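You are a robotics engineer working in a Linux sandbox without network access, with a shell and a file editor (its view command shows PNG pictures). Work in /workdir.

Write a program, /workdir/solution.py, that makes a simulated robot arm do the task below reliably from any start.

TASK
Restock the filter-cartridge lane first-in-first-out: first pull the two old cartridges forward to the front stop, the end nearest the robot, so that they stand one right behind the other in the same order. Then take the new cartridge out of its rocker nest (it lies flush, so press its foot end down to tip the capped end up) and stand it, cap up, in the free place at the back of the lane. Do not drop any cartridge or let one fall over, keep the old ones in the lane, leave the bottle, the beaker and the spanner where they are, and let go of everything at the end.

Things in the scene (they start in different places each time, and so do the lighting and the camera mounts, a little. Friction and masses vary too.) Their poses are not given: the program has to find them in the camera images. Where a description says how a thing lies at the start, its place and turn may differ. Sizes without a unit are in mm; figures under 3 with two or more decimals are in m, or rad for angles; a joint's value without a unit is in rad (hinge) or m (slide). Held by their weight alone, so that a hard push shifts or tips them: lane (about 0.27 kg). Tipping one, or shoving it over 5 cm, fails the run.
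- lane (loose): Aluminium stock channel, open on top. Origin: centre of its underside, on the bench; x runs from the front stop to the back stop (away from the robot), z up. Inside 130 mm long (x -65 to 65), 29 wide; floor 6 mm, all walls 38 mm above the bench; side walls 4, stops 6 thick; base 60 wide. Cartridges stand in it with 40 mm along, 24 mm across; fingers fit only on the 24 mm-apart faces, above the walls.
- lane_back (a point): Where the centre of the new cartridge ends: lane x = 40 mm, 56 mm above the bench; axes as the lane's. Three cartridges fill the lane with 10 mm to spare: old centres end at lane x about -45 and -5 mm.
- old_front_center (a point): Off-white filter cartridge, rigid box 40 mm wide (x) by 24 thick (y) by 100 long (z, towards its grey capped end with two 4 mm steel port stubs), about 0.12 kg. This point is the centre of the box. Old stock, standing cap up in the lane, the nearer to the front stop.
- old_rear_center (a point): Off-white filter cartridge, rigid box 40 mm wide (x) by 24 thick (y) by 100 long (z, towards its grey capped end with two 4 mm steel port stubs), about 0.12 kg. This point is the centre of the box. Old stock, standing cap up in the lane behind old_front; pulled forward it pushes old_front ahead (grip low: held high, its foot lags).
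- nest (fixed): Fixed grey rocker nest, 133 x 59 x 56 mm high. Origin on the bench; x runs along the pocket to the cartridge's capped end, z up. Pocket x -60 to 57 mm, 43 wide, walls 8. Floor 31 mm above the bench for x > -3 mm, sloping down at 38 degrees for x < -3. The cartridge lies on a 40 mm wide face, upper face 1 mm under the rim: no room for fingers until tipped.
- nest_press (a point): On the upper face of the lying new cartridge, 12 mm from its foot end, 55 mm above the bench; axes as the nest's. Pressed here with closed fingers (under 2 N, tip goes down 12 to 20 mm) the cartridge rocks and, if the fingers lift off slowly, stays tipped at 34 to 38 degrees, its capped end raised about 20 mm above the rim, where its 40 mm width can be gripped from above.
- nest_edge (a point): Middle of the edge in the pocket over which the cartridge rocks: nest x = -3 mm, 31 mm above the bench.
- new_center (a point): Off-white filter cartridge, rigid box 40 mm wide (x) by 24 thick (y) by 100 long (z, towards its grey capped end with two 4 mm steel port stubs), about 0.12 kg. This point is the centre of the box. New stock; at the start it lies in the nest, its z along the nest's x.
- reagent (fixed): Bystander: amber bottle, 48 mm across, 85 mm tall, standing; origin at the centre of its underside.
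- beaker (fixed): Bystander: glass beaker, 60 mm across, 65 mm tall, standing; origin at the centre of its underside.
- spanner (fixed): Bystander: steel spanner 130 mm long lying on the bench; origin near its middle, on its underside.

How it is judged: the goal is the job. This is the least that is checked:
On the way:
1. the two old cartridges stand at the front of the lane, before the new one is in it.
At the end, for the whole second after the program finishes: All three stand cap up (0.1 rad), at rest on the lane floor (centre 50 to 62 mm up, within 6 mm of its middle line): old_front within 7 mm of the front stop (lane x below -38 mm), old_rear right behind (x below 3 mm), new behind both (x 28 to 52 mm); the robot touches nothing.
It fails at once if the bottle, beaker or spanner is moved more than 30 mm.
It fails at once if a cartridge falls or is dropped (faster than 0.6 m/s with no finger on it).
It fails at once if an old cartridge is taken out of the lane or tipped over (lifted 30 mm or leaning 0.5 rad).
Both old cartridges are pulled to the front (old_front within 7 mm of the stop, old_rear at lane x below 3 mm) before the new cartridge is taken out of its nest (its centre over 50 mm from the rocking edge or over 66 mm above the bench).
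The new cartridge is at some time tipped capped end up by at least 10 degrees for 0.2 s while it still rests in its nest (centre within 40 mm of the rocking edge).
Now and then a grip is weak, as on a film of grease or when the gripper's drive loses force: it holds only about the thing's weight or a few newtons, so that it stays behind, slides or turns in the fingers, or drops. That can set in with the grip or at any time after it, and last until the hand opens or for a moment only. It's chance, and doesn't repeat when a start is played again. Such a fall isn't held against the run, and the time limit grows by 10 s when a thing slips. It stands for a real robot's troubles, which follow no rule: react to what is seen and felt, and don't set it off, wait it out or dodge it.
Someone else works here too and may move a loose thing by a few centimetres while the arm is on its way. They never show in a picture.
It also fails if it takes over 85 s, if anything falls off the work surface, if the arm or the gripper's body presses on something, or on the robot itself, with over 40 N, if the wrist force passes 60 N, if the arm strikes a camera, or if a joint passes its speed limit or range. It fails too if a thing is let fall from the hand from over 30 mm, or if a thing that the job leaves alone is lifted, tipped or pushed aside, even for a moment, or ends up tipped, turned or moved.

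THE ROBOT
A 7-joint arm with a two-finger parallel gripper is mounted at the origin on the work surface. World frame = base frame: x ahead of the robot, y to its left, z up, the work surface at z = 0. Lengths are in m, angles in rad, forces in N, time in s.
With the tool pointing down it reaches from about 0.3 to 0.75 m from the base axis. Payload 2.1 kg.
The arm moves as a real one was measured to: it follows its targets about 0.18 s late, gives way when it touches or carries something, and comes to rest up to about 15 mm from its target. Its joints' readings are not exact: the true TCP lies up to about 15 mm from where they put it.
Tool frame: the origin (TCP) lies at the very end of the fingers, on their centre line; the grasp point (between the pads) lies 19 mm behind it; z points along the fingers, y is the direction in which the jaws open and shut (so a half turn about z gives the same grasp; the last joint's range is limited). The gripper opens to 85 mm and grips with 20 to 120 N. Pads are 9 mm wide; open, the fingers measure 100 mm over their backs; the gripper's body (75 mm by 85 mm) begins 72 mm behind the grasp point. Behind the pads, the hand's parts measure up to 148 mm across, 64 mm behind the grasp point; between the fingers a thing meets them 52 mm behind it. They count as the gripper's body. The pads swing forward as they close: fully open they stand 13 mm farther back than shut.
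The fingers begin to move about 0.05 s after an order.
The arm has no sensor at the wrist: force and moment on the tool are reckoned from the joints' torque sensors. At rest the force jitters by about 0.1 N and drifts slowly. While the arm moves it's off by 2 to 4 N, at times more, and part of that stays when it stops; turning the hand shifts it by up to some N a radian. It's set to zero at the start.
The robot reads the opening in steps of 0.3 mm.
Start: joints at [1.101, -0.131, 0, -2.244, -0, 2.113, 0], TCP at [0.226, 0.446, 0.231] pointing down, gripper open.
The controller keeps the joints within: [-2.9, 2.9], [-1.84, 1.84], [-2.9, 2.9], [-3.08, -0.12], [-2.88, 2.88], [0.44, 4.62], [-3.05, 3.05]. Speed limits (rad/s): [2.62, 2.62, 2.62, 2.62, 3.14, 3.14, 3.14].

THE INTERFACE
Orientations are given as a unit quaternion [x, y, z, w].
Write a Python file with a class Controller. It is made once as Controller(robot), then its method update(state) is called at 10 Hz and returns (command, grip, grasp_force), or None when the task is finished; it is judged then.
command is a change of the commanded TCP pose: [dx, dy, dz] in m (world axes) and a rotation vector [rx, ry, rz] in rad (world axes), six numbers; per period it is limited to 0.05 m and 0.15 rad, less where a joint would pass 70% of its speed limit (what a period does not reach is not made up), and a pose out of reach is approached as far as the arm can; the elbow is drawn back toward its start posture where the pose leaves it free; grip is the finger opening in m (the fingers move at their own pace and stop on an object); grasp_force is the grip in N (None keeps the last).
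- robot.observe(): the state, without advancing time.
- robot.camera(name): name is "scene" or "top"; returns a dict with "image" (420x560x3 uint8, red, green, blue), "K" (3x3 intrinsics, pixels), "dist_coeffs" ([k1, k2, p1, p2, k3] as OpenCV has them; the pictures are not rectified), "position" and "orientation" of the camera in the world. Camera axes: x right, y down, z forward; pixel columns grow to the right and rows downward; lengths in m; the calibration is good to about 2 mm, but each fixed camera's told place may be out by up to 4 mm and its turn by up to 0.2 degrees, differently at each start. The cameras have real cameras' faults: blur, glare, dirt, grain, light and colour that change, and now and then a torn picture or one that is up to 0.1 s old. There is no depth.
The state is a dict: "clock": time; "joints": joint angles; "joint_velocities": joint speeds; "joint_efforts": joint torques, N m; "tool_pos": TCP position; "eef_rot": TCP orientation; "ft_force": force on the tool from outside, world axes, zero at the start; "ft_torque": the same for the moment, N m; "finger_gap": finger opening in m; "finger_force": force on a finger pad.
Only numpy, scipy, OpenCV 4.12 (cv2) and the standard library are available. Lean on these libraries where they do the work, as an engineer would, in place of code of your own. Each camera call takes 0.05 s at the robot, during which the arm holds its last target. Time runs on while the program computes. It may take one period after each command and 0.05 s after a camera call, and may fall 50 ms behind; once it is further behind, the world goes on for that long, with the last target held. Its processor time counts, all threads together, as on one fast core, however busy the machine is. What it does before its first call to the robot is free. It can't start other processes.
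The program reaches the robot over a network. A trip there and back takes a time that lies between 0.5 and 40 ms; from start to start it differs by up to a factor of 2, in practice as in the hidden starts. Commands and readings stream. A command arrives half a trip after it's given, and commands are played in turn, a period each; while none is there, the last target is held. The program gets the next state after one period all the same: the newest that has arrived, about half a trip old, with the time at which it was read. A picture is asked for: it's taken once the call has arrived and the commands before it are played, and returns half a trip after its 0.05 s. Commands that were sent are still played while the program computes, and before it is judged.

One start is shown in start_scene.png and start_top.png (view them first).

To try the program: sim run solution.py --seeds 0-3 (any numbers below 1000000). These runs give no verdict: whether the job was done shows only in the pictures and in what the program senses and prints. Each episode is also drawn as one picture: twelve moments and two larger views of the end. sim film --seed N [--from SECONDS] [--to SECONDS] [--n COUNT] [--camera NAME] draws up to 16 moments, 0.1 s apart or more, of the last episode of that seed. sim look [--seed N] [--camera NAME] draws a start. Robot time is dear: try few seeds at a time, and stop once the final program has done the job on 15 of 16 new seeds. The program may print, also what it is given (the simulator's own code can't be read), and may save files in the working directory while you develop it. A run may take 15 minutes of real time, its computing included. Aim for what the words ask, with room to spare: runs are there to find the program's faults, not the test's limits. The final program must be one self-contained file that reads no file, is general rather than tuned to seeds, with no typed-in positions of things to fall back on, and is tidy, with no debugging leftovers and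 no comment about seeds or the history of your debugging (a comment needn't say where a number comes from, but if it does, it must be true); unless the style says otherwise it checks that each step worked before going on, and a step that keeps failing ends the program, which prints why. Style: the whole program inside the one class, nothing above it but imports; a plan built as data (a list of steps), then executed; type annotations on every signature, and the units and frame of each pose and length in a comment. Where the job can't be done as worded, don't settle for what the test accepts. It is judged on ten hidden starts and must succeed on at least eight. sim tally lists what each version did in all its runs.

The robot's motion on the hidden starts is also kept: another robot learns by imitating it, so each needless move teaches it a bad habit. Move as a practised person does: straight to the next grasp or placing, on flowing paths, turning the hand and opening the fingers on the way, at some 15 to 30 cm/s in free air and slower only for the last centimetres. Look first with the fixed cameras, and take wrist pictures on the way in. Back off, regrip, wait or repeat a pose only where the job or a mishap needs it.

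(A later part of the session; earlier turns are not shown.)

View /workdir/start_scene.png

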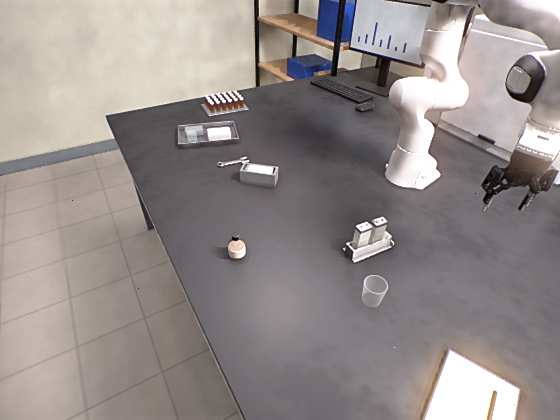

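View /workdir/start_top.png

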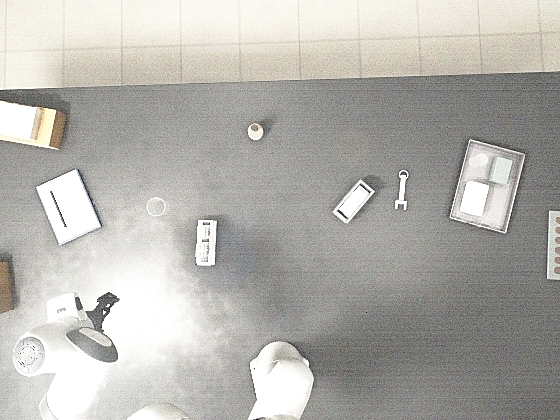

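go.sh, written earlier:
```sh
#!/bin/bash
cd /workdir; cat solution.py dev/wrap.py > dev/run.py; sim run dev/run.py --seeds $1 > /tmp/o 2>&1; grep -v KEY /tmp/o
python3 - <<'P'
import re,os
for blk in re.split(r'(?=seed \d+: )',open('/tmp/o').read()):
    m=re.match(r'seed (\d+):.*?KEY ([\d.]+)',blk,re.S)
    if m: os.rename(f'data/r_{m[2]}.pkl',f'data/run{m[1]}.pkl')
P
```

```bash
cd /workdir && cat -n solution.py | sed -n 1,480p
```

```bash
cd /workdir && cat -n solution.py | sed -n 481,1000p; cat dev/wrap.py dev/go.sh dev/rp.py dev/tr.py dev/ed.py
```

```text
     1	from typing import Any, Callable, Iterator, Optional
     2	
     3	import cv2
     4	import numpy as np
     5	from scipy import sparse
     6	from scipy.spatial.transform import Rotation
     7	
     8	
     9	class Controller:
    10	    """Restocks the cartridge lane first-in-first-out.
    11	
    12	    The new cartridge can leave its nest only held by its 40 mm width, and enter the lane only held by
    13	    its 24 mm thickness, so it is stood on a free spot of the bench in between and gripped anew.
    14	
    15	    Seeing: solid models of the hand and the things are drawn into both cameras and fitted to the
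    16	    pictures. One Kalman filter holds the things' poses and the errors of the cameras and joint readings.
    17	
    18	    Units are m, rad, N and s, and the frame is the world's, unless a comment says otherwise.
    19	    A "pose" is a 4x4 matrix. A "twist" is (shift, rotation vector). An "aim" is a TCP pose as
    20	    (x, y, z, yaw, roll, tilt): turns about z, x, y in that order; all zero points down, jaws along y.
    21	    """
    22	
    23	    PERIOD = .1  # s
    24	    TRIES = 4  # attempts at one step before giving up
    25	    GRIP = 80.  # N
    26	    OPEN = .06  # m, finger opening on the way to a grasp
    27	    CLEAR = .135  # m, height at which fingers pass over the standing cartridges
    28	    FAST, SLOW = .3, .055  # m/s, peak TCP speed in free air and close to contact
    29	
    30	    # The arm. Modified Denavit-Hartenberg rows: a (m), d (m), alpha (rad).
    31	    LINKS = ((0, .333, 0), (0, 0, -np.pi / 2), (0, .316, np.pi / 2), (.0825, 0, np.pi / 2),
    32	             (-.0825, .384, -np.pi / 2), (0, 0, np.pi / 2), (.088, 0, np.pi / 2))
    33	    FLANGE, TOOL = .107, .2984  # m, along the last joint's axis from its origin to the flange and the TCP
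    34	    # Its measured give: springs and dampers per joint (Nm/rad, Nms/rad) and at the flange (SI, shift then turn).
    35	    SPRINGS = (np.diag([40., 30, 50, 25, 35, 25, 10]), np.diag([400.] * 3 + [15] * 3))
    36	    DAMPERS = (np.diag([4.7, 6, 5.3, 6, 3, 2.5, 1.4]), np.diag([41.] * 3 + [2.1] * 3))
    37	    RATES = np.array([1.2] * 4 + [1.5] * 3)  # rad/s, joint speeds that paths are timed to
    38	    FRICTION = np.array([.62, 1., .52, 1.1, 1., .41, .5])  # Nm per joint
    39	
    40	    # The filter's state: a twist for each frame, in that frame, then the seven joint offsets.
    41	    CAMERAS = ("scene", "top")
    42	    SLOT = {name: slice(6 * i, 6 * i + 6)
    43	            for i, name in enumerate(CAMERAS + ("hand", "lane", "front", "rear", "nest", "new"))}
    44	    JOINTS = slice(48, 55)
    45	    # Rough brightness against the bench, used only for coarse matching.
    46	    SHADES = {"black": -.5, "white": 2., "steel": .6, "disc": .4, "button": .2, "alu": 1., "base": 1.,
    47	              "inside": .4, "tag": 2., "shell": 2., "cap": 1., "grey": .8, "pit": -.5}
    48	
    49	    def __init__(self, robot: Any) -> None:
    50	        self.robot = robot
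    51	        self.plan = [
    52	            {"name": "find the lane and the nest", "act": self._survey, "done": self._surveyed},
    53	            {"name": "pull the old cartridges to the front", "act": self._pull, "done": self._pulled},
    54	            {"name": "find the slipped cartridge", "act": self._refind, "done": self._located},
    55	            {"name": "tip the new cartridge up", "act": self._tip, "done": self._tipped},
    56	            {"name": "stand it on the bench", "act": self._stand, "done": self._standing},
    57	            {"name": "set it into the back of the lane", "act": self._shelve, "done": self._shelved},
    58	        ]
    59	        self.run = self._execute()
    60	        self.state: dict = {}
    61	
    62	        # Each pose is in its parent's frame, or the world's if it has none; the hand's is a correction
    63	        # in the tool frame.
    64	        self.pose = {name: np.eye(4) for name in self.SLOT}
    65	        self.parent = {"front": "lane", "rear": "lane", "new": "nest"}
    66	        self.known = {"hand"}
    67	        self.shapes = self._thing_shapes()
    68	        self.offsets = np.zeros(7)  # rad, true joint angles less their readings
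    69	        self.cov = np.zeros((55, 55))
    70	        self.cov[self.JOINTS, self.JOINTS] = np.eye(7) * .008 ** 2
    71	        for name in self.CAMERAS:
    72	            self._loosen(name, [.0025] * 3 + [.002] * 3)
    73	        self.lens: dict = {}
    74	        self.room: Callable = np.zeros_like  # bench points (m) -> free distance around them (m)
    75	
    76	        self.gap = self.OPEN  # m, ordered finger opening
    77	        self.held = 0.  # m, width of what the fingers hold; 0 if nothing
    78	        self.source: tuple = ("nest", np.eye(4))  # parent and pose of the new cartridge when last gripped
    79	        self.ref = np.zeros(6)  # aim that the TCP is following
    80	        self.past = np.zeros(6)  # the reference a period earlier
    81	        self.sent = np.eye(4)  # commanded TCP pose, as the joint readings have it
    82	        self.error = np.zeros(6)  # twist by which the TCP falls short of the reference, its normal lag aside
    83	        self.trim = np.zeros(7)  # rad, integral of that error in joint space
    84	        self.drag = np.zeros(7)  # share of each joint's friction that is being overcome, -1 to 1
    85	
    86	    def update(self, state: dict) -> Optional[tuple]:
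    87	        self.state = state
    88	        return next(self.run, None)
    89	
    90	    def _execute(self) -> Iterator[tuple]:
    91	        """Runs the first step whose result does not hold, until all hold."""
    92	        self.sent = self._links(self.state["joints"])[7]
    93	        self._anchor()
    94	        tries = {step["name"]: 0 for step in self.plan}
    95	        why = ""
    96	        while step := next((s for s in self.plan if not s["done"]()), None):
    97	            if tries[step["name"]] == self.TRIES:
    98	                print(f"Stopped: could not {step['name']}: {why}.")
    99	                return
   100	            tries[step["name"]] += 1
   101	            try:
   102	                yield from step["act"]()
   103	                why = "the pictures do not show it done"
   104	            except RuntimeError as mishap:
   105	                why = str(mishap)
   106	                print(f"Mishap while trying to {step['name']}: {why}.")
   107	        yield from self._move(*self._rise(self.CLEAR))
   108	        print("The lane is restocked.")
   109	
   110	    # ------------------------------------------------------------------ what each step must achieve
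   111	
   112	    def _surveyed(self) -> bool:
   113	        return {"lane", "nest"} <= self.known
   114	
   115	    def _pulled(self) -> bool:
   116	        return self.pose["front"][0, 3] < -.0405 and self.pose["rear"][0, 3] < .0005  # m, lane x
   117	
   118	    def _located(self) -> bool:
   119	        return "new" in self.known
   120	
   121	    def _tipped(self) -> bool:
   122	        return self.parent["new"] != "nest" or self.pose["new"][2, 2] > np.sin(.45)
   123	
   124	    def _standing(self) -> bool:
   125	        if self.parent["new"] == "hand":
   126	            return self.held < .03  # m: already held by its thickness
   127	        return self._where("new")[2, 2] > np.cos(.1)
   128	
   129	    def _shelved(self) -> bool:
   130	        off = np.abs(self.pose["new"][:3, 3] - (.04, 0, .056))  # m, lane frame
   131	        return self.parent["new"] == "lane" and bool(np.all(off < (.01, .005, .005)))
   132	
   133	    # ------------------------------------------------------------------ the steps
   134	
   135	    def _survey(self) -> Iterator[tuple]:
   136	        """Finds the nest, the lane and the hand in both cameras, and the free parts of the bench."""
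   137	        views = self._pictures(("top", "scene"))
   138	        self.known = {"hand"}
   139	        self._attach("new", "nest", self._rocked(0), (.001, 0, .003, 0, 0, 0))
   140	        for name, x in (("front", -.015), ("rear", .04)):  # m, lane x at which the fit starts
   141	            self._attach(name, "lane", self._tf((x, 0, .056)), (.015, .0012, 0, 0, 0, .03))
   142	        # Two overlapping search windows cover the bench within the arm's reach.
   143	        guesses = [[self._tf((.53, y, 0), (0, 0, yaw))] for y in (-.17, .17) for yaw in np.arange(-.9, 1, .2)]
   144	        for names in (("nest", "new"), ("lane", "front", "rear")):
   145	            if self._find(views, names, guesses, 70) < .4:
   146	                raise RuntimeError(f"the {names[0]} is not to be seen")
   147	            self._attach(names[0], None, self.pose[names[0]], (.01, .01, 0, 0, 0, .1))
   148	            self.known |= set(names)
   149	        families = [self._family(name) for name in ("hand", "lane", "nest")]
   150	        self._slide([(view, names, self._spot(view, names, 10 if "hand" in names else 5)[1])
   151	                     for view in views for names in families])
   152	        self._register(views, families, 8)
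   153	        self._map_room(views[0])
   154	        self._anchor()
   155	        yield from ()
   156	
   157	    def _pull(self) -> Iterator[tuple]:
   158	        """Grips the rear cartridge low and draws it forward, which pushes the front one to the stop."""
   159	        def at_rear(height: float) -> np.ndarray:
   160	            return self._aim_at("lane", (*self.pose["rear"][:2, 3], height))
   161	
   162	        if np.linalg.norm(at_rear(.046)[:3] - self.ref[:3]) > .015:
   163	            yield from self._hover(lambda: at_rear(.128), "lane")
   164	            yield from self._move(self._leg(at_rear(.122)), self._leg(at_rear(.046), .2), within=.004)
   165	        else:
   166	            yield from self._move(self._leg(at_rear(.046), self.SLOW), within=.004)
   167	        yield from self._grip(.024)
   168	        front, rear = self.pose["front"][0, 3], self.pose["rear"][0, 3]  # m, lane x
   169	        end = self.ref + np.r_[self._where("lane")[:3, 0] * (-.007 - rear), 0, 0, 0]  # 2 mm more than is free
   170	        try:
   171	            yield from self._move(self._leg(self._up(self.ref, .003), blend=.1), self._leg(self._up(end, .003), .08),
   172	                                  self._leg(end), within=.0035, until=lambda: self.state["finger_force"] < 12)
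   173	        except RuntimeError as mishap:
   174	            print(f"The pull was cut short: {mishap}.")
   175	        yield from self._let_go()
   176	        stages = [[self._tf((min(front, x - .04), 0, .056)), self._tf((x, 0, .056))]
   177	                  for x in np.linspace(-.005, rear, 10)]
   178	        for name, pose in zip(("front", "rear"), stages[0]):
   179	            self._attach(name, "lane", pose, (.004, .0015, 0, 0, 0, .04))
   180	        self._loosen("lane", (.003, .002, 0, 0, 0, .02))
   181	        self._look("lane", ("scene",), stages)
   182	
   183	    def _tip(self) -> Iterator[tuple]:
   184	        """Presses the foot end down with closed fingers, lifts off slowly and opens beside the raised end."""
   185	        def press(height: float) -> np.ndarray:
   186	            return self._aim_at("nest", (-.038, 0, height))
   187	
   188	        yield from self._move(*self._route(press(.11), 0), self._leg(press(.064)),
   189	                              self._leg(press(.039), self.SLOW), within=.004, until=self._feeler())
   190	        self._attach("new", "nest", self._rocked(.63), (.001, .002, .003, .05, 0, 0))
   191	        ready = self._side_grasp()[0]
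   192	        ready[:3] = self._apply(self._where("nest"), (-.008, 0, .073))
   193	        yield from self._move(self._leg(press(.064), self.SLOW, blend=.1), self._leg(ready, .07, self.OPEN))
   194	        self._look("nest")
   195	
   196	    def _stand(self) -> Iterator[tuple]:
   197	        """Grips the capped end, swings the cartridge upright on the way to a free spot and sets it down."""
   198	        if not self.held:
   199	            if self.parent["new"] != "nest" or np.linalg.norm(self._side_grasp()[0][:3] - self.ref[:3]) > .05:
   200	                yield from self._hover(lambda: self._up(self._side_grasp()[0], .045), self.parent["new"] or "new")
   201	            grasp, width = self._side_grasp()
   202	            yield from self._move(self._leg(self._up(grasp, .01), .15, width + .02), self._leg(grasp, self.SLOW),
   203	                                  within=.004)
   204	            yield from self._take(width)
   205	        spot, facing = self._free_spot()
   206	        if abs(self.pose["new"][2, 2]) < .2:  # Held square across, it is first laid where the hand can lean.
   207	            yield from self._lay(spot, facing)
   208	            return
   209	        low, high = self._upright(spot, .022, facing), self._upright(spot, .095, facing)
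   210	        high[5] *= .4  # Most of the tilt comes after the turn, which keeps the wrist from straightening.
   211	        legs = [*self._rise(high[2] - .015), self._leg(high, blend=.5), self._leg(low)]
   212	        for _ in range(self.TRIES):
   213	            yield from self._move(*legs)
   214	            self._look("hand")
   215	            if self._where("new")[2, 2] > np.cos(.12):
   216	                break
   217	            legs = [self._leg(self._upright(spot, .022, facing))]
   218	        else:
   219	            raise RuntimeError("the cartridge keeps turning in the fingers")
   220	        yield from self._set_down(self._upright(spot, 0, facing))
   221	        pose = self._where("new")
   222	        self._attach("new", None, self._tf((*pose[:2, 3], .05), (0, 0, self._yaw(pose))), (.002, .002, 0, 0, 0, .02))
   223	        yield from self._let_go(.084)
   224	
   225	    def _lay(self, spot: np.ndarray, facing: float) -> Iterator[tuple]:
   226	        """Lays the held cartridge on a spot (m) with its foot toward the azimuth facing."""
   227	        aim = np.r_[spot, self.ref[2], facing - np.pi * (self.pose["new"][0, 2] > 0), 0, 0]
   228	        yield from self._move(*self._rise(self.CLEAR), self._leg(self._up(aim, self.CLEAR - aim[2])),
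   229	                              self._leg(self._up(aim, .02)), within=.004)
   230	        yield from self._set_down(aim)
   231	        self._attach("new", None, self._where("new"), [.002] * 3 + [.03] * 3)
   232	        yield from self._let_go()
   233	
   234	    def _shelve(self) -> Iterator[tuple]:
   235	        """Grips the standing cartridge by its thickness and lowers it behind the old ones."""
   236	        def grasp(rise: float = 0) -> np.ndarray:
   237	            return self._aim_at("new", (0, 0, .008 + rise))
   238	
   239	        def slot(foot: float, side: float = 0) -> np.ndarray:
   240	            """Aim that has the cartridge's foot at a height and a lane y (m) in the free place."""
   241	            pose = self._where("lane") @ self._tf(((self.pose["rear"][0, 3] + .085) / 2, side, foot + .05))
< truncated lines 242-251 >
...:3]) > .012:
   252	                yield from self._hover(lambda: grasp(.068), self.parent["new"] or "new")
   253	                yield from self._move(self._leg(grasp(.062)), self._leg(grasp(), .2), within=.004)
   254	            elif np.linalg.norm((grasp() - self.ref) * (.5, 1, .3, .04, 0, 0)) > .0025:
   255	                yield from self._move(self._leg(grasp()), within=.004)
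   256	            yield from self._take(.024)
   257	        yield from self._hover(lambda: slot(.118), "lane")
   258	        yield from self._set_down(slot(.006), self._leg(slot(.112)), self._leg(slot(.047), .15))
   259	        sides = [0, .002, -.002]  # m, lane y at which to try again if it catches on a wall
   260	        while self.ref[2] > slot(.024)[2]:
   261	            yield from self._move(self._leg(self._up(self.ref, .012), .1))
   262	            self._loosen("new", (.003, .001, .004, .03, .05, .1))
   263	            self._look("lane")
   264	            if not sides:
   265	                raise RuntimeError("the cartridge keeps catching on the lane")
   266	            side = sides.pop(0)
   267	            yield from self._set_down(slot(.006, side), self._leg(slot(.046, side), self.SLOW, blend=0))
   268	        pose = np.linalg.inv(self._where("lane")) @ self._where("new")
   269	        self._attach("new", "lane", self._tf((pose[0, 3], 0, .056)), (.003, .0015, .003, .03, .03, .04))
   270	        yield from self._let_go(.05)
   271	        yield from self._move(*self._rise(self.CLEAR), within=.004)
   272	        self._look("lane", ("scene",))
   273	
   274	    def _refind(self) -> Iterator[tuple]:
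   275	        """Finds the new cartridge after it has slipped from the fingers."""
   276	        lost = self._where("new")[:3, 3]
   277	        yield from self._let_go()
   278	        yield from self._move(*self._rise(self.CLEAR) or [self._leg(self.ref)], within=.004)
   279	        self._attach("new", *self.source, [.002] * 3 + [.03] * 3)
   280	        self.known.add("new")
   281	        if self._spot(self._pictures(("scene",))[0], ("new",), 1)[0] > .52:
   282	            return
   283	        self.known.remove("new")
   284	        reach = np.linalg.norm(lost[:2])
   285	        aside = np.r_[lost[:2] / reach * max(reach - .2, .3), .22, np.clip(self.ref[3], -1, 1), 0, 0]
   286	        yield from self._move(self._leg(aside), within=.004)
   287	        views = self._pictures(("top", "scene"))
   288	        found = []
   289	        for parent, poses in (("nest", [self._rocked(angle) for angle in (0, .3, .63)]),
   290	                              ("lane", [self._tf((x, 0, .056)) for x in (.036, .044)])):
   291	            if np.linalg.norm(self._where(parent)[:2, 3] - lost[:2]) < .08:
   292	                self.parent["new"] = parent
   293	                self.known.add("new")
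   294	                found.append((self._search(views, ("new",), [[pose] for pose in poses], 2), parent, self.pose["new"]))
   295	                self.known.remove("new")
   296	        self.parent["new"] = None
   297	        rests = ((.05, (0, 0, 0)), (.012, (np.pi / 2, 0, 0)), (.02, (0, np.pi / 2, 0)))  # centre height (m), turn
   298	        guesses = [[self._tf((*lost[:2], z), (0, 0, yaw)) @ self._tf(rotvec=turn)]
   299	                   for z, turn in rests for yaw in np.arange(0, np.pi, np.pi / 14)]
   300	        found.append((self._find(views, ("new",), guesses, 60), None, self.pose["new"]))
   301	        score, parent, pose = max(found, key=lambda f: f[0])
   302	        if score < .4:
   303	            raise RuntimeError("it is not to be seen")
   304	        self.known.add("new")
   305	        self._attach("new", parent, pose, np.zeros(6))
   306	        self._loosen("new", [.002] * 3 + [.04] * 3 if parent else self._flat("new", .004, .08))
   307	        self._register(views, [("new",)], 6)
   308	        if not parent and abs(pose[2, 2]) < .5:  # Only the fine fit tells which end of it has the cap.
   309	            ends, misfits = [self.pose["new"], self.pose["new"] @ self._tf(rotvec=(0, np.pi, 0))], []
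   310	            for end in ends:
   311	                self.pose["new"] = end
   312	                misfits.append(np.prod([self._compare(view, ("new",))[2] for view in views]))
   313	            self.pose["new"] = ends[np.argmin(misfits)]
   314	
   315	    # ------------------------------------------------------------------ grasps and places
   316	
   317	    def _aim_at(self, name: str, point: Any) -> np.ndarray:
   318	        """Aim pointing down at a point (m, in the thing's frame), with the jaws along the thing's y."""
   319	        pose = self._where(name)
   320	        return np.r_[self._apply(pose, point), (self._yaw(pose) + np.pi / 2) % np.pi - np.pi / 2, 0, 0]
   321	
   322	    def _rocked(self, angle: float) -> np.ndarray:
   323	        """Pose of the new cartridge in the nest's frame when tipped by this angle over the rocking edge."""
   324	        return (self._tf((-.003, 0, .031), (0, -angle, 0)) @ self._tf((.003, 0, .012), (0, np.pi / 2, 0))
   325	                @ self._tf(rotvec=(0, 0, np.pi / 2)))
   326	
   327	    def _side_grasp(self) -> tuple[np.ndarray, float]:
   328	        """Aim for the capped end of the tipped or lying cartridge, and the width (m) it is gripped by.
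   329	
   330	        The hand leans over the cap as far as it can, so that it leans less once the cartridge is upright.
   331	        Where a fallen cartridge leaves no room for that, the aim is straight down on its middle.
   332	        """
   333	        pose = self._where("new")
   334	        axis, nested = pose[:3, 2], self.parent["new"] == "nest"
   335	        along, swing = axis[:2] / np.linalg.norm(axis[:2]), np.arccos(axis[2])
   336	        point = pose[:3, 3] + .03 * axis
   337	        for lean in np.linspace(.4 * swing, max(swing - 1.1, 0), 9):
   338	            reach = np.linalg.norm(point[:2] + self.TOOL * np.sin(lean) * along)  # m, of the wrist
   339	            if .42 < reach < .71:
   340	                break
   341	        if not nested and not (.42 < reach < .73 and self.room(point[None, :2] + .04 * along)[0] > .04):
   342	            point, lean = pose[:3, 3], 0.
   343	        sign = 1 if along @ point[:2] > 0 else -1
   344	        aim = np.r_[point[:2], max(point[2] - .004, .0605 if nested else .007),
   345	                    np.arctan2(sign * along[1], sign * along[0]), 0, sign * lean]
   346	        return aim, .04 if abs(pose[2, 0]) < abs(pose[2, 1]) else .024
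   347	
   348	    def _upright(self, spot: np.ndarray, foot: float, facing: float) -> np.ndarray:
   349	        """Aim that holds the cartridge upright over a spot, foot at a height, fingers toward the azimuth facing."""
   350	        hand, held = self._where("hand"), self._where("new")
   351	        erect = Rotation.align_vectors([(0, 0, 1)], [held[:3, 2]])[0]
   352	        fingers = erect.apply(hand[:3, 2])
   353	        jaws = erect.apply(hand[:3, 1])
   354	        turn = facing - np.pi / 2 - np.arctan2(jaws[1], jaws[0])
   355	        if np.cross(jaws, fingers)[2] < 0:
   356	            turn += np.pi
   357	        motion = self._tf(rotvec=(Rotation.from_rotvec((0, 0, turn)) * erect).as_rotvec())
   358	        return self._aim_of(self._tf((*spot, foot + .05)) @ motion @ self._tf(-held[:3, 3]) @ hand)
   359	
   360	    def _free_spot(self) -> tuple[np.ndarray, float]:
   361	        """A clear spot (m) for the regrip on the way to the lane, and the azimuth for the fingers there."""
   362	        def beside(pose: np.ndarray, x0: float, x1: float, points: np.ndarray) -> np.ndarray:
   363	            local = (points - pose[:2, 3]) @ pose[:2, :2]
   364	            return np.hypot(local[..., 0] - np.clip(local[..., 0], x0, x1), local[..., 1])
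   365	
   366	        lane, nest, source = self._where("lane"), self._where("nest"), self._where("new")[:2, 3]
   367	        spots = np.mgrid[.3:.7:.01, -.35:.35:.01].reshape(2, -1).T
   368	        shares = np.linspace(0, 1, 6)[:, None, None]
   369	        eye = self.pose["scene"][:2, 3] - spots
   370	        sight = spots + shares * .12 * eye / np.linalg.norm(eye, axis=1, keepdims=True)
   371	        reach = np.linalg.norm(spots, axis=1)
   372	        lean = min(np.arccos(abs(self.pose["new"][2, 2])), 1.1)
   373	        hand = spots + shares * .08 * np.tan(lean) * spots[:, ::-1] * (1, -1) / reach[:, None]
   374	        way, onward = (spots + shares * (end - spots) for end in (source, self._apply(lane, (.04, 0, 0))[:2]))
   375	        margins = [reach - .43, .62 - reach, self.room(spots) - .07, self.room(hand[3]) - .02,
   376	                   beside(nest, -.06, .06, spots) - .09, beside(lane, -.06, .06, spots) - .09,
   377	                   beside(nest, -.06, .06, sight[:4]).min(0) - .05, beside(lane, -.06, .02, sight).min(0) - .05,
   378	                   beside(lane, -.06, .02, hand).min(0) - .09, beside(lane, -.06, .02, way).min(0) - .09,
   379	                   beside(lane, -.06, -.01, onward).min(0) - .04]
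   380	        cost = (np.linalg.norm(spots - source, axis=1) + 1.3 * np.linalg.norm(spots - onward[-1], axis=1)
   381	                - 30 * np.minimum(margins, 0).sum(0))
   382	        x, y = spot = spots[np.argmin(cost)]
   383	        return spot, np.arctan2(y, x) + np.pi / 2
   384	
   385	    def _grip(self, width: float) -> Iterator[tuple]:
   386	        """Closes on something this wide (m), and opens again unless it sits square between the pads."""
   387	        self.gap, last = 0., 1.
   388	        for tick in range(15):
   389	            yield self._servo(self.ref)
   390	            if tick > 1 and last - self.state["finger_gap"] < .0005:
   391	                break
   392	            last = self.state["finger_gap"]
   393	        self._anchor()
   394	        # Under the full grip the fingers flex, and read 2 to 4 mm less than the width.
   395	        most = width - .001 if self.state["finger_force"] > .8 * self.GRIP else width + .002
   396	        if not width - .007 < self.state["finger_gap"] < most:
   397	            yield from self._let_go()
   398	            raise RuntimeError("the fingers did not close squarely on the cartridge")
   399	        self.held = width
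   400	
   401	    def _take(self, width: float) -> Iterator[tuple]:
   402	        """Grips the new cartridge, which the jaws centre and square, and ties it to the hand."""
   403	        self.source = (self.parent["new"], self.pose["new"])
   404	        try:
   405	            yield from self._grip(width)
   406	        except RuntimeError:
   407	            self.known.remove("new")
   408	            raise
   409	        pose = np.linalg.inv(self._where("hand")) @ self._where("new")
   410	        across = 0 if width > .03 else 1
   411	        square = Rotation.align_vectors([(0, np.sign(pose[1, across]), 0)], [pose[:3, across]])[0]
   412	        pose[:3, :3] = square.as_matrix() @ pose[:3, :3]
   413	        pose[1, 3] = 0
   414	        sigmas = np.array([.003, .003, .003, .004, .004, .004])
   415	        sigmas[across], sigmas[3 + across] = .0003, .04 if width > .03 else .02
   416	        self._attach("new", "hand", pose, sigmas)
   417	
   418	    def _let_go(self, gap: float = OPEN) -> Iterator[tuple]:
   419	        """Opens the fingers to this gap (m) if they are closed on something."""
   420	        if self.gap == 0:
   421	            self.gap, self.held = gap, 0.
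   422	            for _ in range(8):
   423	                if self.state["finger_gap"] > gap - .012:
   424	                    break
   425	                yield self._servo(self.ref)
   426	            self._anchor()
   427	
   428	    def _set_down(self, aim: np.ndarray, *approach: dict) -> Iterator[tuple]:
   429	        """Lowers the held cartridge, by way of some legs, until it is felt to rest; the aim is where it should."""
   430	        if not (yield from self._move(*approach, self._leg(self._up(aim, .004), self.SLOW),
   431	                                      self._leg(self._up(aim, -.014), .025), until=self._feeler())):
   432	            self._anchor()
   433	            raise RuntimeError("no floor was felt under the cartridge")
   434	
   435	    # ------------------------------------------------------------------ motion
   436	
   437	    def _leg(self, aim: np.ndarray, speed: float = FAST, gap: Optional[float] = None, blend: float = .3) -> dict:
   438	        """A leg of a path: its end, peak speed (m/s), finger opening (m) and overlap with the next leg (s)."""
   439	        return {"aim": aim, "speed": speed, "gap": gap, "blend": blend}
   440	
   441	    @staticmethod
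   442	    def _up(aim: np.ndarray, rise: float) -> np.ndarray:
   443	        return aim + (0, 0, rise, 0, 0, 0)
   444	
   445	    def _rise(self, height: float) -> list[dict]:
   446	        """The leg straight up to this TCP height (m), if the TCP is lower."""
   447	        return [self._leg(self._up(self.ref, height - self.ref[2]))] if self.ref[2] < height - .01 else []
   448	
   449	    def _hover(self, aim: Callable[[], np.ndarray], name: str) -> Iterator[tuple]:
   450	        """Goes to an aim above a thing and looks; follows the thing if it turns out to have been moved."""
   451	        for _ in range(self.TRIES):
   452	            goal = aim()
   453	            if self.held:
   454	                yield from self._move(*self._rise(goal[2] - .005), self._leg(goal))
   455	            else:
   456	                yield from self._move(*self._route(goal, self.OPEN))
   457	            self._look(name)
   458	            if np.linalg.norm((aim() - self.ref) * (1, 1, .2, .08, .08, .08)) < .013:
   459	                return
   460	        raise RuntimeError(f"the {name} does not stay in one place")
   461	
   462	    def _route(self, aim: np.ndarray, gap: float) -> list[dict]:
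   463	        """Legs that bring the empty hand to an aim from above, with this finger opening (m)."""
   464	        if self.ref[2] > aim[2] and np.linalg.norm(aim[:2] - self.ref[:2]) < .05:
   465	            return [self._leg(aim, gap=gap)]
   466	        over = [self._leg(self._up(aim, self.CLEAR - aim[2]), gap=gap)] if aim[2] < .105 else []
   467	        return self._rise(self.CLEAR) + over + [self._leg(aim, gap=gap)]
   468	
   469	    def _velocity(self) -> np.ndarray:
   470	        """Of the TCP, m/s."""
   471	        return self._jacobian(self.state["joints"], self.TOOL)[:3] @ self.state["joint_velocities"]
   472	
   473	    def _feeler(self) -> Callable[[], bool]:
   474	        """A test for the hand being held up from below on its way down."""
   475	        seen: list[float] = []
   476	
   477	        def touched() -> bool:
   478	            sinking = self._velocity()[2] < -.008
   479	            if seen or sinking:
   480	                seen.append(self.state["ft_force"][2])
```

```text
   481	            if len(seen) < 3:
   482	                return False
   483	            push = seen[-1] - np.median(seen[-9:-2])
   484	            return push > 9 or push > 2.5 and not sinking and self.error[2] < -.002
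   485	        return touched
   486	
   487	    def _move(self, *legs: dict, within: float = .002, until: Optional[Callable[[], bool]] = None) -> Iterator[tuple]:
   488	        """Flows through the legs and settles to within a distance (m). Returns whether `until` cut it short."""
   489	        start, spans, end, overlap = self.ref, [], 0., 0.
   490	        joints = self._reach(start, self.state["joints"] + self.offsets)
   491	        for previous, leg in zip([start] + [leg["aim"] for leg in legs], legs):
   492	            step = leg["aim"] - previous
   493	            length, turn = np.linalg.norm(step[:3]), np.linalg.norm(step[3:])
   494	            time = max(1.5 * length / leg["speed"], np.sqrt(length / .2), 1.15 * turn, np.sqrt(turn / .9), .2)
   495	            samples = int(np.ceil(2 * time))
   496	            for share in np.arange(1, samples + 1) / samples:
   497	                joints, before = self._reach(previous + step * self._ease(share), joints), joints
   498	                time = max(time, np.max(np.abs(joints - before) / self.RATES) * samples)
   499	            begin = end - min(overlap, time / 2)
   500	            spans.append((begin, time, step, end, leg["gap"]))
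   501	            end, overlap = begin + time, min(leg["blend"], time / 2)
   502	        calm = self.state["ft_force"]
   503	        for clock in np.arange(self.PERIOD, end + .9 if legs else 0, self.PERIOD):
   504	            aim = start
   505	            for begin, time, step, free, gap in spans:
   506	                aim = aim + step * self._ease((clock - begin) / time)
   507	                if gap is not None and clock > free:
   508	                    self.gap = gap
   509	            yield self._servo(aim)
   510	            if self.held and self.state["finger_gap"] < self.held - .009:
   511	                self.held = 0.
   512	                if self.parent["new"] == "hand":
   513	                    self._attach("new", None, self._where("new"), np.zeros(6))
   514	                    self.known.remove("new")
   515	                raise RuntimeError("the cartridge slipped from the fingers")
   516	            if until and until():
   517	                self._anchor()
   518	                return True
   519	            if np.linalg.norm(self.state["ft_force"] - calm) > 22:
   520	                self._anchor()
   521	                raise RuntimeError("the hand met something")
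   522	            if np.linalg.norm(self.error[:3]) > .05:
   523	                self._anchor()
   524	                raise RuntimeError("the arm cannot follow the path")
   525	            miss = np.linalg.norm(self._twist(self._pose_of(aim), self._where("hand"))[:3])
   526	            if clock > end and miss < within and np.linalg.norm(self._velocity()) < 6 * within:
   527	                break
   528	        return False
   529	
   530	    @staticmethod
   531	    def _ease(share: float) -> float:
   532	        """Share of a leg's way that is covered in this share of its time."""
   533	        share = min(max(share, 0), 1)
   534	        return share ** 2 * (3 - 2 * share)
   535	
   536	    def _servo(self, aim: np.ndarray) -> tuple:
   537	        """The order that makes the true TCP follow an aim despite the arm's lag, give and friction."""
   538	        joints, rates = self.state["joints"] + self.offsets, self.state["joint_velocities"]
   539	        due = self._reach(self.past, joints + .09 * rates)
   540	        last = self._reach(self.ref, due)
   541	        goal = self._reach(aim, last)
   542	        miss, stride = due - joints - .09 * rates, goal - last
   543	        tool, flange = self._jacobian(goal, self.TOOL), self._jacobian(goal, self.FLANGE)
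   544	        spring, damper = (joint + flange.T @ end @ flange for joint, end in (self.SPRINGS, self.DAMPERS))
   545	        inertia = 2.5 * tool[:3].T @ tool[:3] + .13 * np.eye(7)
   546	        urge = np.tanh((stride + .33 * miss) / .0045)
   547	        self.drag = urge + (1 - np.abs(urge)) * self.drag
   548	        torque = (self.FRICTION * self.drag + .55 * spring @ miss + (damper - .115 * spring) @ stride / self.PERIOD
   549	                  + inertia @ (stride - last + due) / self.PERIOD ** 2)
   550	        self.trim += .16 * miss / (1 + np.sum((tool @ rates * (20, 20, 20, 4, 4, 4)) ** 2))
   551	        self.trim = np.clip(self.trim, -.15, .15)
   552	        self.past, self.ref, self.error = self.ref, aim, tool @ miss
   553	        wanted = self._links(goal - self.offsets + np.linalg.solve(spring, torque) + self.trim)[7]
   554	        command = self._twist(wanted, self.sent)
   555	        command /= max(1, np.linalg.norm(command[:3]) / .049, np.linalg.norm(command[3:]) / .148)
   556	        self.sent = self._tf(self.sent[:3, 3] + command[:3], command[3:]) @ self._tf(-self.sent[:3, 3]) @ self.sent
   557	        return command, self.gap, self.GRIP
   558	
   559	    def _anchor(self) -> None:
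   560	        """Makes the TCP's present pose the reference."""
   561	        self.ref = self.past = self._aim_of(self._where("hand"))
   562	
   563	    # ------------------------------------------------------------------ geometry
   564	
   565	    @staticmethod
   566	    def _tf(position: Any = (0, 0, 0), rotvec: Any = (0, 0, 0)) -> np.ndarray:
   567	        pose = np.eye(4)
   568	        pose[:3, :3] = cv2.Rodrigues(np.array(rotvec, float))[0]
   569	        pose[:3, 3] = position
   570	        return pose
   571	
   572	    @staticmethod
   573	    def _apply(pose: np.ndarray, points: Any) -> np.ndarray:
   574	        return np.asarray(points) @ pose[:3, :3].T + pose[:3, 3]
   575	
   576	    @staticmethod
   577	    def _yaw(pose: np.ndarray) -> float:
   578	        return float(np.arctan2(pose[1, 0], pose[0, 0]))
   579	
   580	    @staticmethod
   581	    def _twist(goal: np.ndarray, pose: np.ndarray) -> np.ndarray:
   582	        """Shift and turn, in world axes, that take a pose to a goal."""
   583	        return np.r_[goal[:3, 3] - pose[:3, 3], Rotation.from_matrix(goal[:3, :3] @ pose[:3, :3].T).as_rotvec()]
   584	
   585	    def _pose_of(self, aim: np.ndarray) -> np.ndarray:
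   586	        return self._tf(aim[:3], Rotation.from_euler("ZXY", aim[3:]).as_rotvec()) @ np.diag([1, -1, -1, 1])
   587	
   588	    @staticmethod
   589	    def _aim_of(pose: np.ndarray) -> np.ndarray:
   590	        return np.r_[pose[:3, 3], Rotation.from_matrix(pose[:3, :3] * (1, -1, -1)).as_euler("ZXY")]
   591	
   592	    @staticmethod
   593	    def _adjoint(pose: np.ndarray) -> np.ndarray:
   594	        """Matrix that takes a twist in a pose's own frame to the frame that the pose is given in."""
   595	        x, y, z = pose[:3, 3]
   596	        out = np.zeros((6, 6))
   597	        out[:3, :3] = out[3:, 3:] = pose[:3, :3]
   598	        out[:3, 3:] = np.array([[0, -z, y], [z, 0, -x], [-y, x, 0]]) @ pose[:3, :3]
   599	        return out
   600	
   601	    def _links(self, joints: np.ndarray) -> np.ndarray:
   602	        """Poses of the seven joints and of the TCP."""
   603	        pose, out = np.eye(4), []
   604	        for (a, d, alpha), angle in zip(self.LINKS, joints):
   605	            pose = pose @ self._tf((a, 0, 0), (alpha, 0, 0)) @ self._tf((0, 0, d), (0, 0, angle))
   606	            out.append(pose)
   607	        return np.array(out + [pose @ self._tf((0, 0, self.TOOL))])
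   608	
   609	    def _jacobian(self, joints: np.ndarray, length: float) -> np.ndarray:
   610	        """Twist per joint angle of the point this far (m) along the last joint's axis."""
   611	        links = self._links(joints)[:7]
   612	        axes, origins = links[:, :3, 2], links[:, :3, 3]
   613	        return np.hstack([np.cross(axes, origins[6] + length * axes[6] - origins), axes]).T
   614	
   615	    def _reach(self, aim: np.ndarray, joints: np.ndarray) -> np.ndarray:
   616	        """The true joint angles, nearest to the given ones, that put the TCP at an aim."""
   617	        pose = self._pose_of(aim) @ np.linalg.inv(self.pose["hand"])
   618	        for _ in range(3):
   619	            tool = self._jacobian(joints, self.TOOL)
   620	            joints = joints + tool.T @ np.linalg.solve(tool @ tool.T + 2e-4 * np.eye(6),
   621	                                                       self._twist(pose, self._links(joints)[7]))
   622	        return joints
   623	
   624	    # ------------------------------------------------------------------ the filter
   625	
   626	    def _frame(self, name: str) -> tuple[np.ndarray, np.ndarray]:
   627	        """A frame's pose in the world, and its twist about the world's origin per entry of the state."""
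   628	        base, jacobian = np.eye(4), np.zeros((6, len(self.cov)))
   629	        if name == "hand":
   630	            links = self._links(self.state["joints"] + self.offsets)
   631	            base, axes = links[7], links[:7, :3, 2]
   632	            jacobian[:, self.JOINTS] = np.hstack([np.cross(links[:7, :3, 3], axes), axes]).T
   633	        elif self.parent.get(name):
   634	            base, jacobian = self._frame(self.parent[name])
   635	        pose = base @ self.pose[name]
   636	        jacobian[:, self.SLOT[name]] = self._adjoint(pose)
   637	        return pose, jacobian
   638	
   639	    def _where(self, name: str) -> np.ndarray:
   640	        return self._frame(name)[0]
   641	
   642	    def _family(self, name: str) -> tuple:
   643	        """A thing and those that it carries."""
   644	        return (name, *(child for child, parent in self.parent.items() if parent == name and child in self.known))
   645	
   646	    def _loosen(self, name: str, sigmas: Any) -> None:
   647	        """Adds doubt (a twist's standard deviations, in the frame itself) to a frame."""
   648	        self.cov[self.SLOT[name], self.SLOT[name]] += np.diag(np.square(sigmas))
   649	
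   650	    def _flat(self, name: str, shift: float, turn: float) -> np.ndarray:
   651	        """Doubt that lets a thing resting on one of its faces shift (m) and turn (rad) only over the bench."""
   652	        level = np.abs(self._where(name)[2, :3])
   653	        return np.r_[shift * (1 - level), turn * level]
   654	
   655	    def _attach(self, name: str, parent: Optional[str], pose: np.ndarray, sigmas: Any) -> None:
   656	        """Starts a thing afresh at a pose in its parent's frame."""
   657	        self.parent[name], self.pose[name] = parent, pose
   658	        self.cov[self.SLOT[name]] = self.cov[:, self.SLOT[name]] = 0
   659	        self._loosen(name, sigmas)
   660	
   661	    def _shift(self, step: np.ndarray) -> None:
   662	        self.offsets = self.offsets + step[self.JOINTS]
   663	        self.pose = {name: pose @ self._tf(*step[self.SLOT[name]].reshape(2, 3)) for name, pose in self.pose.items()}
   664	
   665	    def _slide(self, spots: list[tuple[dict, tuple, np.ndarray]]) -> None:
   666	        """Makes the likeliest change of the state that shifts things in views by so many pixels."""
   667	        rows = []
   668	        for view, names, _ in spots:
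   669	            camera, sway = self._frame(view["name"])
   670	            centre = self._outline(names).mean(0)
   671	            x, y, z = self._apply(np.linalg.inv(camera), centre)
   672	            motion = self._adjoint(self._tf(-centre))[:3] @ (self._frame(names[0])[1] - sway)
   673	            rows.append(view["K"][0, 0] / z * np.array([[1, 0, -x / z], [0, 1, -y / z]]) @ camera[:3, :3].T @ motion)
   674	        rows, shifts = np.vstack(rows), np.hstack([spot[2] for spot in spots])
   675	        self._shift(self.cov @ rows.T @ np.linalg.solve(rows @ self.cov @ rows.T + np.eye(len(rows)), shifts))
   676	
   677	    def _register(self, views: list[dict], families: list[tuple], rounds: int) -> None:
   678	        """Iterated Kalman update from the fit of the drawn models to the pictures."""
   679	        total, unit = np.zeros(len(self.cov)), np.eye(len(self.cov))
   680	        for _ in range(rounds):
   681	            info, pull, _ = map(sum, zip(*[self._compare(view, names) for view in views for names in families]))
   682	            gain = np.linalg.inv(unit + self.cov @ info)
   683	            step = gain @ (self.cov @ pull - total)
   684	            self._shift(step)
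   685	            total += step
   686	            if step @ info @ step < 3:
   687	                break
   688	        cov = gain @ self.cov
   689	        self.cov = (cov + cov.T) / 2
   690	
   691	    # ------------------------------------------------------------------ looking
   692	
   693	    def _look(self, name: str, cameras: tuple = CAMERAS, stages: Optional[list] = None) -> None:
   694	        """Measures the hand, what it holds and the named thing. `stages`: poses the old cartridges may have."""
   695	        for _ in range(3):  # A picture in which the hand is not where it should be is taken again.
   696	            views = self._pictures(cameras)
   697	            spots = [self._spot(view, ("hand",), 5) for view in views]
   698	            if all(score > .3 and np.abs(shift).max() <= 2 for score, shift in spots):
   699	                break
   700	        self._loosen("hand", [.0006] * 3 + [.0015] * 3)
   701	        if any(np.abs(shift).max() > 1 for _, shift in spots):
   702	            self._slide([(view, ("hand",), shift) for view, (_, shift) in zip(views, spots)])
   703	        if stages:
   704	            self._search(views, ("front", "rear"), stages, 0)
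   705	        elif name == "nest":
   706	            self._search(views[:1], ("new",), [[self._rocked(angle)] for angle in (0, .3, .63)], 1)
   707	        elif name != "hand":
   708	            self._loosen(name, self._flat(name, .001, .005))
   709	            here = self.pose[name][:3, 3]
   710	            turned = [[self._tf(here, (0, 0, yaw)) @ self._tf(-here) @ self.pose[name]]
   711	                      for yaw in np.linspace(-.45, .45, 7)]
   712	            self._track(views[0], self._family(name), turned, 24, self._flat(name, .005, .08))
   713	        if self.parent["new"] == "hand":
   714	            held, pads = self.pose["new"], self._tf((0, 0, -.012))  # tool frame
   715	            slipped = [[pads @ self._tf(rotvec=(0, turn, 0)) @ np.linalg.inv(pads) @ held @ self._tf((0, 0, -slide))]
   716	                       for turn in np.linspace(-1, 1, 13) * (1 if name == "hand" else .4)
   717	                       for slide in ((0, .007, .014) if name == "hand" else (0, .008, .016, .024, .032))]
   718	            jaws = np.abs(held[1, :3])
   719	            self._track(views[0], ("new",), slipped, 1, np.r_[.004 * (1 - jaws), .08 * jaws])
   720	        self._register(views, [self._family(root) for root in dict.fromkeys(("hand", name))], 5)
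   721	        self._anchor()
< truncated lines 242-419 >
..., width, -1)).reshape(width * height, -1)
   900	        detail, weight = view["detail"][low[1]:high[1], low[0]:high[0]], mask
   901	        for _ in range(2):
   902	            weighted = layers.T * weight.ravel()
   903	            shades = np.linalg.solve(weighted @ layers + .02 * np.eye(len(weighted)), weighted @ detail.ravel())
   904	            error = detail - (layers @ shades.astype(np.float32)).reshape(height, width)
   905	            spread = float(np.sum(mask * error ** 2) / (mask.sum() + 1)) + 1e-4
   906	            weight = mask / (.3 + .7 * cv2.GaussianBlur(error ** 2, (9, 9), 2) / spread)
   907	        shade = basis @ shades
   908	
   909	        # The drawing changes only at its edges, each of which moves with the nearer of its two faces.
   910	        frames = [self._frame(name) for name in names]
   911	        camera, sway = self._frame(view["name"])
   912	        poses = np.linalg.inv(camera) @ np.array([pose for pose, _ in frames])
   913	        index = np.array([names.index(owner) if owner in names else -1 for owner in drawn["owner"]])
   914	        flow = np.zeros((height * width, len(names), 6), np.float32)
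   915	        for axis, (du, dv) in enumerate(((1, 0), (0, 1))):
   916	            v, u = np.nonzero(label[:label.shape[0] - dv, :label.shape[1] - du] != label[dv:, du:])
   917	            first, second = label[v, u], label[v + dv, u + du]
   918	            body = index[np.where(near[v, u] > near[v + dv, u + du], first, second)]
   919	            closeness = np.maximum(near[v, u], near[v + dv, u + du])
   920	            ray = np.c_[u, v, np.ones(len(u))] @ drawn["rays"].T
   921	            gain = (shade[first] - shade[second]) * view["K"][axis, axis] * closeness / fine * (body >= 0)
   922	            push = (np.eye(3)[axis] - ray[:, axis:axis + 1] * (0, 0, 1)) * gain[:, None]
   923	            twist = np.hstack([push, np.cross(ray / closeness[:, None] - poses[body, :3, 3], push)])
   924	            twist = ((twist.reshape(-1, 2, 3) @ poses[body, :3, :3]).reshape(-1, 6) / 2).astype(np.float32)
   925	            np.add.at(flow, (v // fine * width + u // fine, body), twist)
   926	            np.add.at(flow, ((v + dv) // fine * width + (u + du) // fine, body), twist)
   927	        flow = self._band(flow.reshape(height, width, -1)).reshape(height * width, -1)
   928	
   929	        # Neighbouring pixels err alike, and no model is trusted beyond 0.4 mm and 0.004 rad.
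   930	        weighted = flow.T * (weight.ravel() / spread / 12)
   931	        info, pull = (weighted @ flow).astype(float), weighted @ error.ravel()
   932	        doubt = np.linalg.inv(np.eye(len(info)) + info * np.tile([.0004 ** 2] * 3 + [.004 ** 2] * 3, len(names)))
   933	        chain = np.vstack([self._adjoint(np.linalg.inv(pose)) @ (jacobian - sway) for pose, jacobian in frames])
   934	        return chain.T @ doubt @ info @ chain, chain.T @ doubt @ pull, spread
   935	
   936	    # ------------------------------------------------------------------ models (mm, in each thing's own frame)
   937	
   938	    @staticmethod
   939	    def _solid(material: str, first: Any, second: Any) -> dict:
   940	        """The convex solid between two rings of corners (mm); it is stored in m."""
   941	        count = len(first)
   942	        points = np.vstack([first, second]) / 1000
   943	        ring = np.arange(count)
   944	        after = np.roll(ring, -1)
   945	        sides = np.stack([ring, after, after + count, ring + count], 1)
   946	        corners = points[np.vstack([sides[:, :3], np.array([0, count // 3, 2 * count // 3]) + [[0], [count]]])]
   947	        normals = np.cross(corners[:, 1] - corners[:, 0], corners[:, 2] - corners[:, 0])
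   948	        normals /= np.linalg.norm(normals, axis=1, keepdims=True)
   949	        normals *= np.sign(np.sum(normals * (corners[:, 0] - points.mean(0)), 1, keepdims=True))
   950	        return {"material": material, "points": points, "faces": [*sides, ring, ring + count],
   951	                "normals": normals, "anchors": corners[:, 0]}
   952	
   953	    def _slab(self, material: str, x0: float, x1: float, outline: list) -> dict:
   954	        """A (y, z) outline drawn out along x."""
   955	        return self._solid(material, *[[(x, y, z) for y, z in outline] for x in (x0, x1)])
   956	
   957	    def _box(self, material: str, x0: float, x1: float, y0: float, y1: float, z0: float, z1: float) -> dict:
   958	        return self._slab(material, x0, x1, [(y0, z0), (y1, z0), (y1, z1), (y0, z1)])
   959	
   960	    def _rod(self, material: str, start: Any, end: Any, radius: float, sides: int = 18) -> dict:
   961	        angles = np.arange(sides) * 2 * np.pi / sides
   962	        ring = radius * np.c_[np.cos(angles), np.sin(angles)] @ np.linalg.svd(np.subtract([end], [start]))[2][1:]
   963	        return self._solid(material, start + ring, end + ring)
   964	
   965	    def _thing_shapes(self) -> dict[str, list]:
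   966	        cartridge = [self._box("shell", -20, 20, -12, 12, -50, 40.7), self._box("cap", -20, 20, -12, 12, 40.7, 50)]
   967	        lane = [self._box("base", -71, 71, -30, 30, 0, 6), self._box("inside", -65, 65, -14.5, 14.5, 5, 6.5),
   968	                self._box("tag", -73, -71, -31, 31, 4, 21)]
   969	        nest = [self._box("pit", -60, 57, -21.5, 21.5, 1, 2), self._box("pit", -3, 57, -21.5, 21.5, 2, 31)]
   970	        for side in (-1, 1):
   971	            cartridge.append(self._box("steel", side * 7.5, side * 12.5, -2.5, 2.5, 50, 54))
   972	            lane += [self._box("alu", -71, 71, side * 14.5, side * 18.5, 6, 38),
   973	                     self._box("inside", -65, 65, side * 14.2, side * 14.5, 6, 37),
   974	                     self._box("alu", side * 65, side * 71, -14.5, 14.5, 6, 38),
   975	                     self._box("inside", side * 64.7, side * 65, -14.5, 14.5, 6, 37)]
   976	            nest += [self._box("grey", -68, 65, side * 21.5, side * 29.5, 0, 56),
   977	                     self._box("pit", -60, 57, side * 21.2, side * 21.5, 2, 53),
   978	                     self._box("grey", side * 58.5 - 1.5, side * 66.5 - 1.5, -21.5, 21.5, 0, 56),
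   979	                     self._box("pit", side * 58.2 - 1.5, side * 58.5 - 1.5, -21.5, 21.5, 2, 53)]
   980	        return {"lane": lane, "nest": nest, "front": cartridge, "rear": cartridge, "new": cartridge}
   981	
   982	    def _hand_shape(self) -> list[dict]:
   983	        """Gripper and wrist as they stand now, in the tool frame; the rest of the arm only hides things."""
   984	        solids = [self._rod("white", (0, 0, -256), (0, 0, -198.6), 44),
   985	                  self._rod("steel", (0, 0, -198.6), (0, 0, -187), 31.5),
   986	                  self._rod("black", (0, 0, -187), (0, 0, -137.5), 37.5),
   987	                  self._slab("black", -9, 9, [(-36, -139), (36, -139), (41, -124), (17, -90), (-17, -90), (-41, -124)])]
   988	
   989	        # Each finger is a parallelogram linkage; its points are written y + zj.
   990	        half, link = 500 * (self.held or self.state["finger_gap"]), 37 + 43j
   991	        swung = complex(half - 5.5, np.sqrt(abs(link) ** 2 - (half - 5.5) ** 2))
   992	        inner, outer = 12.9 - 118.5j, 30.6 - 123.7j
   993	        knuckle, joint = outer + (31.2 - 2.8j) * swung / link, outer + (36.4 + 42.8j) * swung / link
   994	        tip = swung.imag - abs(link)
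   995	        for side in (-1, 1):
   996	            for start, end, depth in ((inner, inner + swung, 12.4), (outer, knuckle, 6),
   997	                                      (knuckle, joint, 12), (joint, inner + swung, 6.8)):
   998	                unit = 6 * (end - start) / abs(end - start)
   999	                bar = [start + unit * (-.7 + 1j), start + unit * (-.7 - 1j), end + unit * (.7 - 1j), end + unit * (.7 + 1j)]
  1000	                solids.append(self._slab("black", -depth, depth, [(side * c.real, c.imag) for c in bar]))


import json,os
INJ=json.load(open('/workdir/dev/inj.json')) if os.path.exists('/workdir/dev/inj.json') else []
_Base = Controller
class Controller(_Base):
    def __init__(self, robot):
        import copy,time
        outer=self;self.shots=[];self.log=[];self.looks=[];self.events=[]
        class Rb:
            def camera(s,n):
                c=robot.camera(n);outer.shots.append((n,c));return c
            def observe(s): return robot.observe()
        super().__init__(Rb())
        for st in self.plan:
            def wrap(st=st,f=st['act']):
                def g():
                    self.say('STEP',st['name']);yield from f()
                return g
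            st['act']=wrap()
    def say(self,*a):
        s='%.1f '%self.state['clock']+' '.join(str(x) for x in a);self.events.append(s);print(s)
    def snap(self):
        return dict(state=self.state,pose=dict(self.pose),parent=dict(self.parent),known=set(self.known),offsets=self.offsets.copy(),cov=self.cov.copy(),held=self.held,ref=self.ref.copy())
    def _pictures(self,cams):
        self.shots=[];v=super()._pictures(cams);self.looks.append(dict(shots=self.shots,before=self.snap()));return v
    def _register(self,views,fam,rounds):
        super()._register(views,fam,rounds);L=self.looks[-1];L['after']=self.snap();L['fam']=fam
        r=lambda x:np.round(np.asarray(x)*1e3,1).tolist()
        b=L['before']['pose']
        self.say('  look',[f[0] for f in fam],'hand',r(self._where('hand')[:3,3]-self.state['tool_pos']),'dlane',r(self.pose['lane'][:2,3]-b['lane'][:2,3]),'old',r(self.pose['front'][:2,3]),r(self.pose['rear'][:2,3]),'new',self.parent['new'],r(self.pose['new'][:3,3]),'d',r(self._twist(self.pose['new'],b['new'])),'up %.2f'%np.arccos(min(1,self._where('new')[2,2])))
    def _search(self,views,names,guesses,radius):
        s=super()._search(views,names,guesses,radius)
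        if len(self.looks)>1 and len(guesses)>3:self.say('  search',names,'%.2f'%s)
        return s
    def _take(self,w):
        a=np.linalg.inv(self._where('hand'))@self._where('new');yield from super()._take(w)
        self.nt=getattr(self,'nt',0)+1;self.tt=self.state['clock']
        self.say('  took gap %.1f F %.0f'%(self.state['finger_gap']*1e3,self.state['finger_force']))
    def _set_down(self,aim,*floor):
        try: yield from super()._set_down(aim,*floor)
        finally: self.say('  touch',np.round((self.ref-aim)[:3]*1e3,1))
    def update(self,s):
        import pickle,traceback
        try: c=super().update(s)
        except Exception: traceback.print_exc();print(traceback.format_exc());c=None
        if self.held and s['finger_force']<40 and not getattr(self,'wk',0):self.say('  WEAK',round(s['finger_force'],1))
        self.wk=self.held and s['finger_force']<40
        if c is not None and INJ and getattr(self,'nt',0):
            n,t0,g,dur=INJ[int(self.looks[0]['shots'][0][1]['position'][0]*1e5)%len(INJ)]
            if self.nt==n and t0<=s['clock']-self.tt<t0+dur:
                if not hasattr(self,'inj'): self.inj=1;self.say('  INJECT',n,t0,g,dur)
                c=(c[0],(.04 if n==1 else .024)+g,c[2])
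        self.log.append((s,c,self.ref.copy(),self._where('hand'),self.error.copy(),self.trim.copy()))
        if c is None or s['clock']>83:
            key='%.5f'%self.looks[0]['shots'][0][1]['position'][0];print('KEY',key)
            pickle.dump(dict(log=self.log,looks=self.looks,events=self.events),open('/workdir/data/r_%s.pkl'%key,'wb'));return None
        return c
#!/bin/bash
cd /workdir; cat solution.py dev/wrap.py > dev/run.py; sim run dev/run.py --seeds $1 > /tmp/o 2>&1; grep -v KEY /tmp/o
python3 - <<'P'
import re,os
for blk in re.split(r'(?=seed \d+: )',open('/tmp/o').read()):
    m=re.match(r'seed (\d+):.*?KEY ([\d.]+)',blk,re.S)
    if m: os.rename(f'data/r_{m[2]}.pkl',f'data/run{m[1]}.pkl')
P
from common import *
import sys,time
sys.path.insert(0,'/workdir')
from solution import Controller
class Rb:
    def camera(s,n):
        c=[x for x in s.shots if x[0]==n];k=s.n.get(n,0);s.n[n]=k+1;return c[min(k,len(c)-1)][1]
    def observe(s): return s.state
def restore(d,i,when='after'):
    L=d['looks'][i];r=Rb();C=Controller(r);S=L.get(when,L['before'])
    r.shots=L['shots'];r.n={};r.state=C.state=S['state'];C.held=S['held'];C.offsets=S['offsets'].copy()
    views=C._pictures(tuple(dict.fromkeys(n for n,_ in L['shots'])));r.n={}
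    C.pose=dict(S['pose']);C.parent=dict(S['parent']);C.known=set(S['known']);C.cov=S['cov'].copy();C.ref=S['ref']
    return C,views,L
def over(C,view,names,sz=440,m=8):
    low,high=C._window(view,names,m);f=int(max(2,min(9,sz//max(high-low))));lab=C._render(view,low,high,f)['label']
    g=(view['grey'][low[1]:high[1],low[0]:high[0]]**2-10).clip(0,255)
    a=cv2.cvtColor(cv2.resize((255*(g/255)**.8).astype(np.uint8),None,fx=f,fy=f,interpolation=cv2.INTER_CUBIC),8);b=a.copy()
    e=np.zeros(lab.shape,bool);e[1:]|=lab[1:]!=lab[:-1];e[:,1:]|=lab[:,1:]!=lab[:,:-1];b[e]=b[e]*.4+np.array([0,0,150])
    o=np.hstack([a,b]);k=min(2*sz/o.shape[1],sz/o.shape[0],1);o=cv2.resize(o,None,fx=k,fy=k,interpolation=cv2.INTER_AREA)
    out=np.zeros((sz,2*sz,3),np.uint8);out[:o.shape[0],:o.shape[1]]=o[:sz,:2*sz];return out
def grid(ims,n,path='/tmp/a.png'):
    ims=ims+[ims[0]*0]*(-len(ims)%n);cv2.imwrite(path,np.vstack([np.hstack(ims[i:i+n]) for i in range(0,len(ims),n)]))
def run(s): return pickle.load(open('/workdir/data/run%s.pkl'%s,'rb'))
if __name__=='__main__':
    ims=[]
    for a in sys.argv[1:]:
        s,i,names,*cam=a.split(':');C,views,L=restore(run(s),int(i))
        v=[v for v in views if v['name']==(cam[0] if cam else 'scene')][0]
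        ims.append(over(C,v,tuple(names.split(','))))
    grid(ims,2)
from common import *
import sys
d=pickle.load(open('../data/run%s.pkl'%sys.argv[1],'rb'));L=d['log'];t=np.array([x[0]['clock'] for x in L])
if len(sys.argv)>2:
    for s,c,ref,H,e,tr in L:
        if float(sys.argv[2])<=s['clock']<=float(sys.argv[3]): print('%.2f'%s['clock'],(H[:3,3]*1e3).round(1),'ref',(ref[:3]*1e3).round(1),ref[3:].round(2),'e',(e[:3]*1e3).round(1),'F',s['ft_force'].round(1),'gap %.1f ff %.0f'%(s['finger_gap']*1e3,s['finger_force']))
else:
    P=np.array([x[3][:3,3] for x in L]);v=np.r_[0,np.linalg.norm(np.diff(P,axis=0),axis=1)/np.diff(t)]
    plot([P[:,2],v,np.array([x[4][:3] for x in L]).T.clip(-.008,.008)*1e3,np.array([x[4][3:] for x in L]).T.clip(-.05,.05)*1e3,np.array([x[0]['ft_force'] for x in L]).T,np.array([[x[0]['finger_gap']*1e3,x[0]['finger_force']] for x in L]).T,np.array([x[0]['joints'] for x in L]).T[[2,4,5,6]]],t,'/tmp/a.png',h=170)
class Ed:
    def __init__(s,p='/workdir/solution.py'): s.p=p;s.t=open(p).read()
    def rep(s,a,b):
        assert s.t.count(a)==1,(s.t.count(a),a);s.t=s.t.replace(a,b)
    def fn(s,name,new):
        import re
        m=re.search(r'(    @staticmethod\n)?    def %s\(.*?(?=\n    def |\n    @|\n    # ---|\Z)'%name,s.t,re.S);assert m,name
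        s.t=s.t[:m.start()]+new.lstrip('\n')+s.t[m.end():]
    def save(s): open(s.p,'w').write(s.t);compile(s.t,'x','exec')
```

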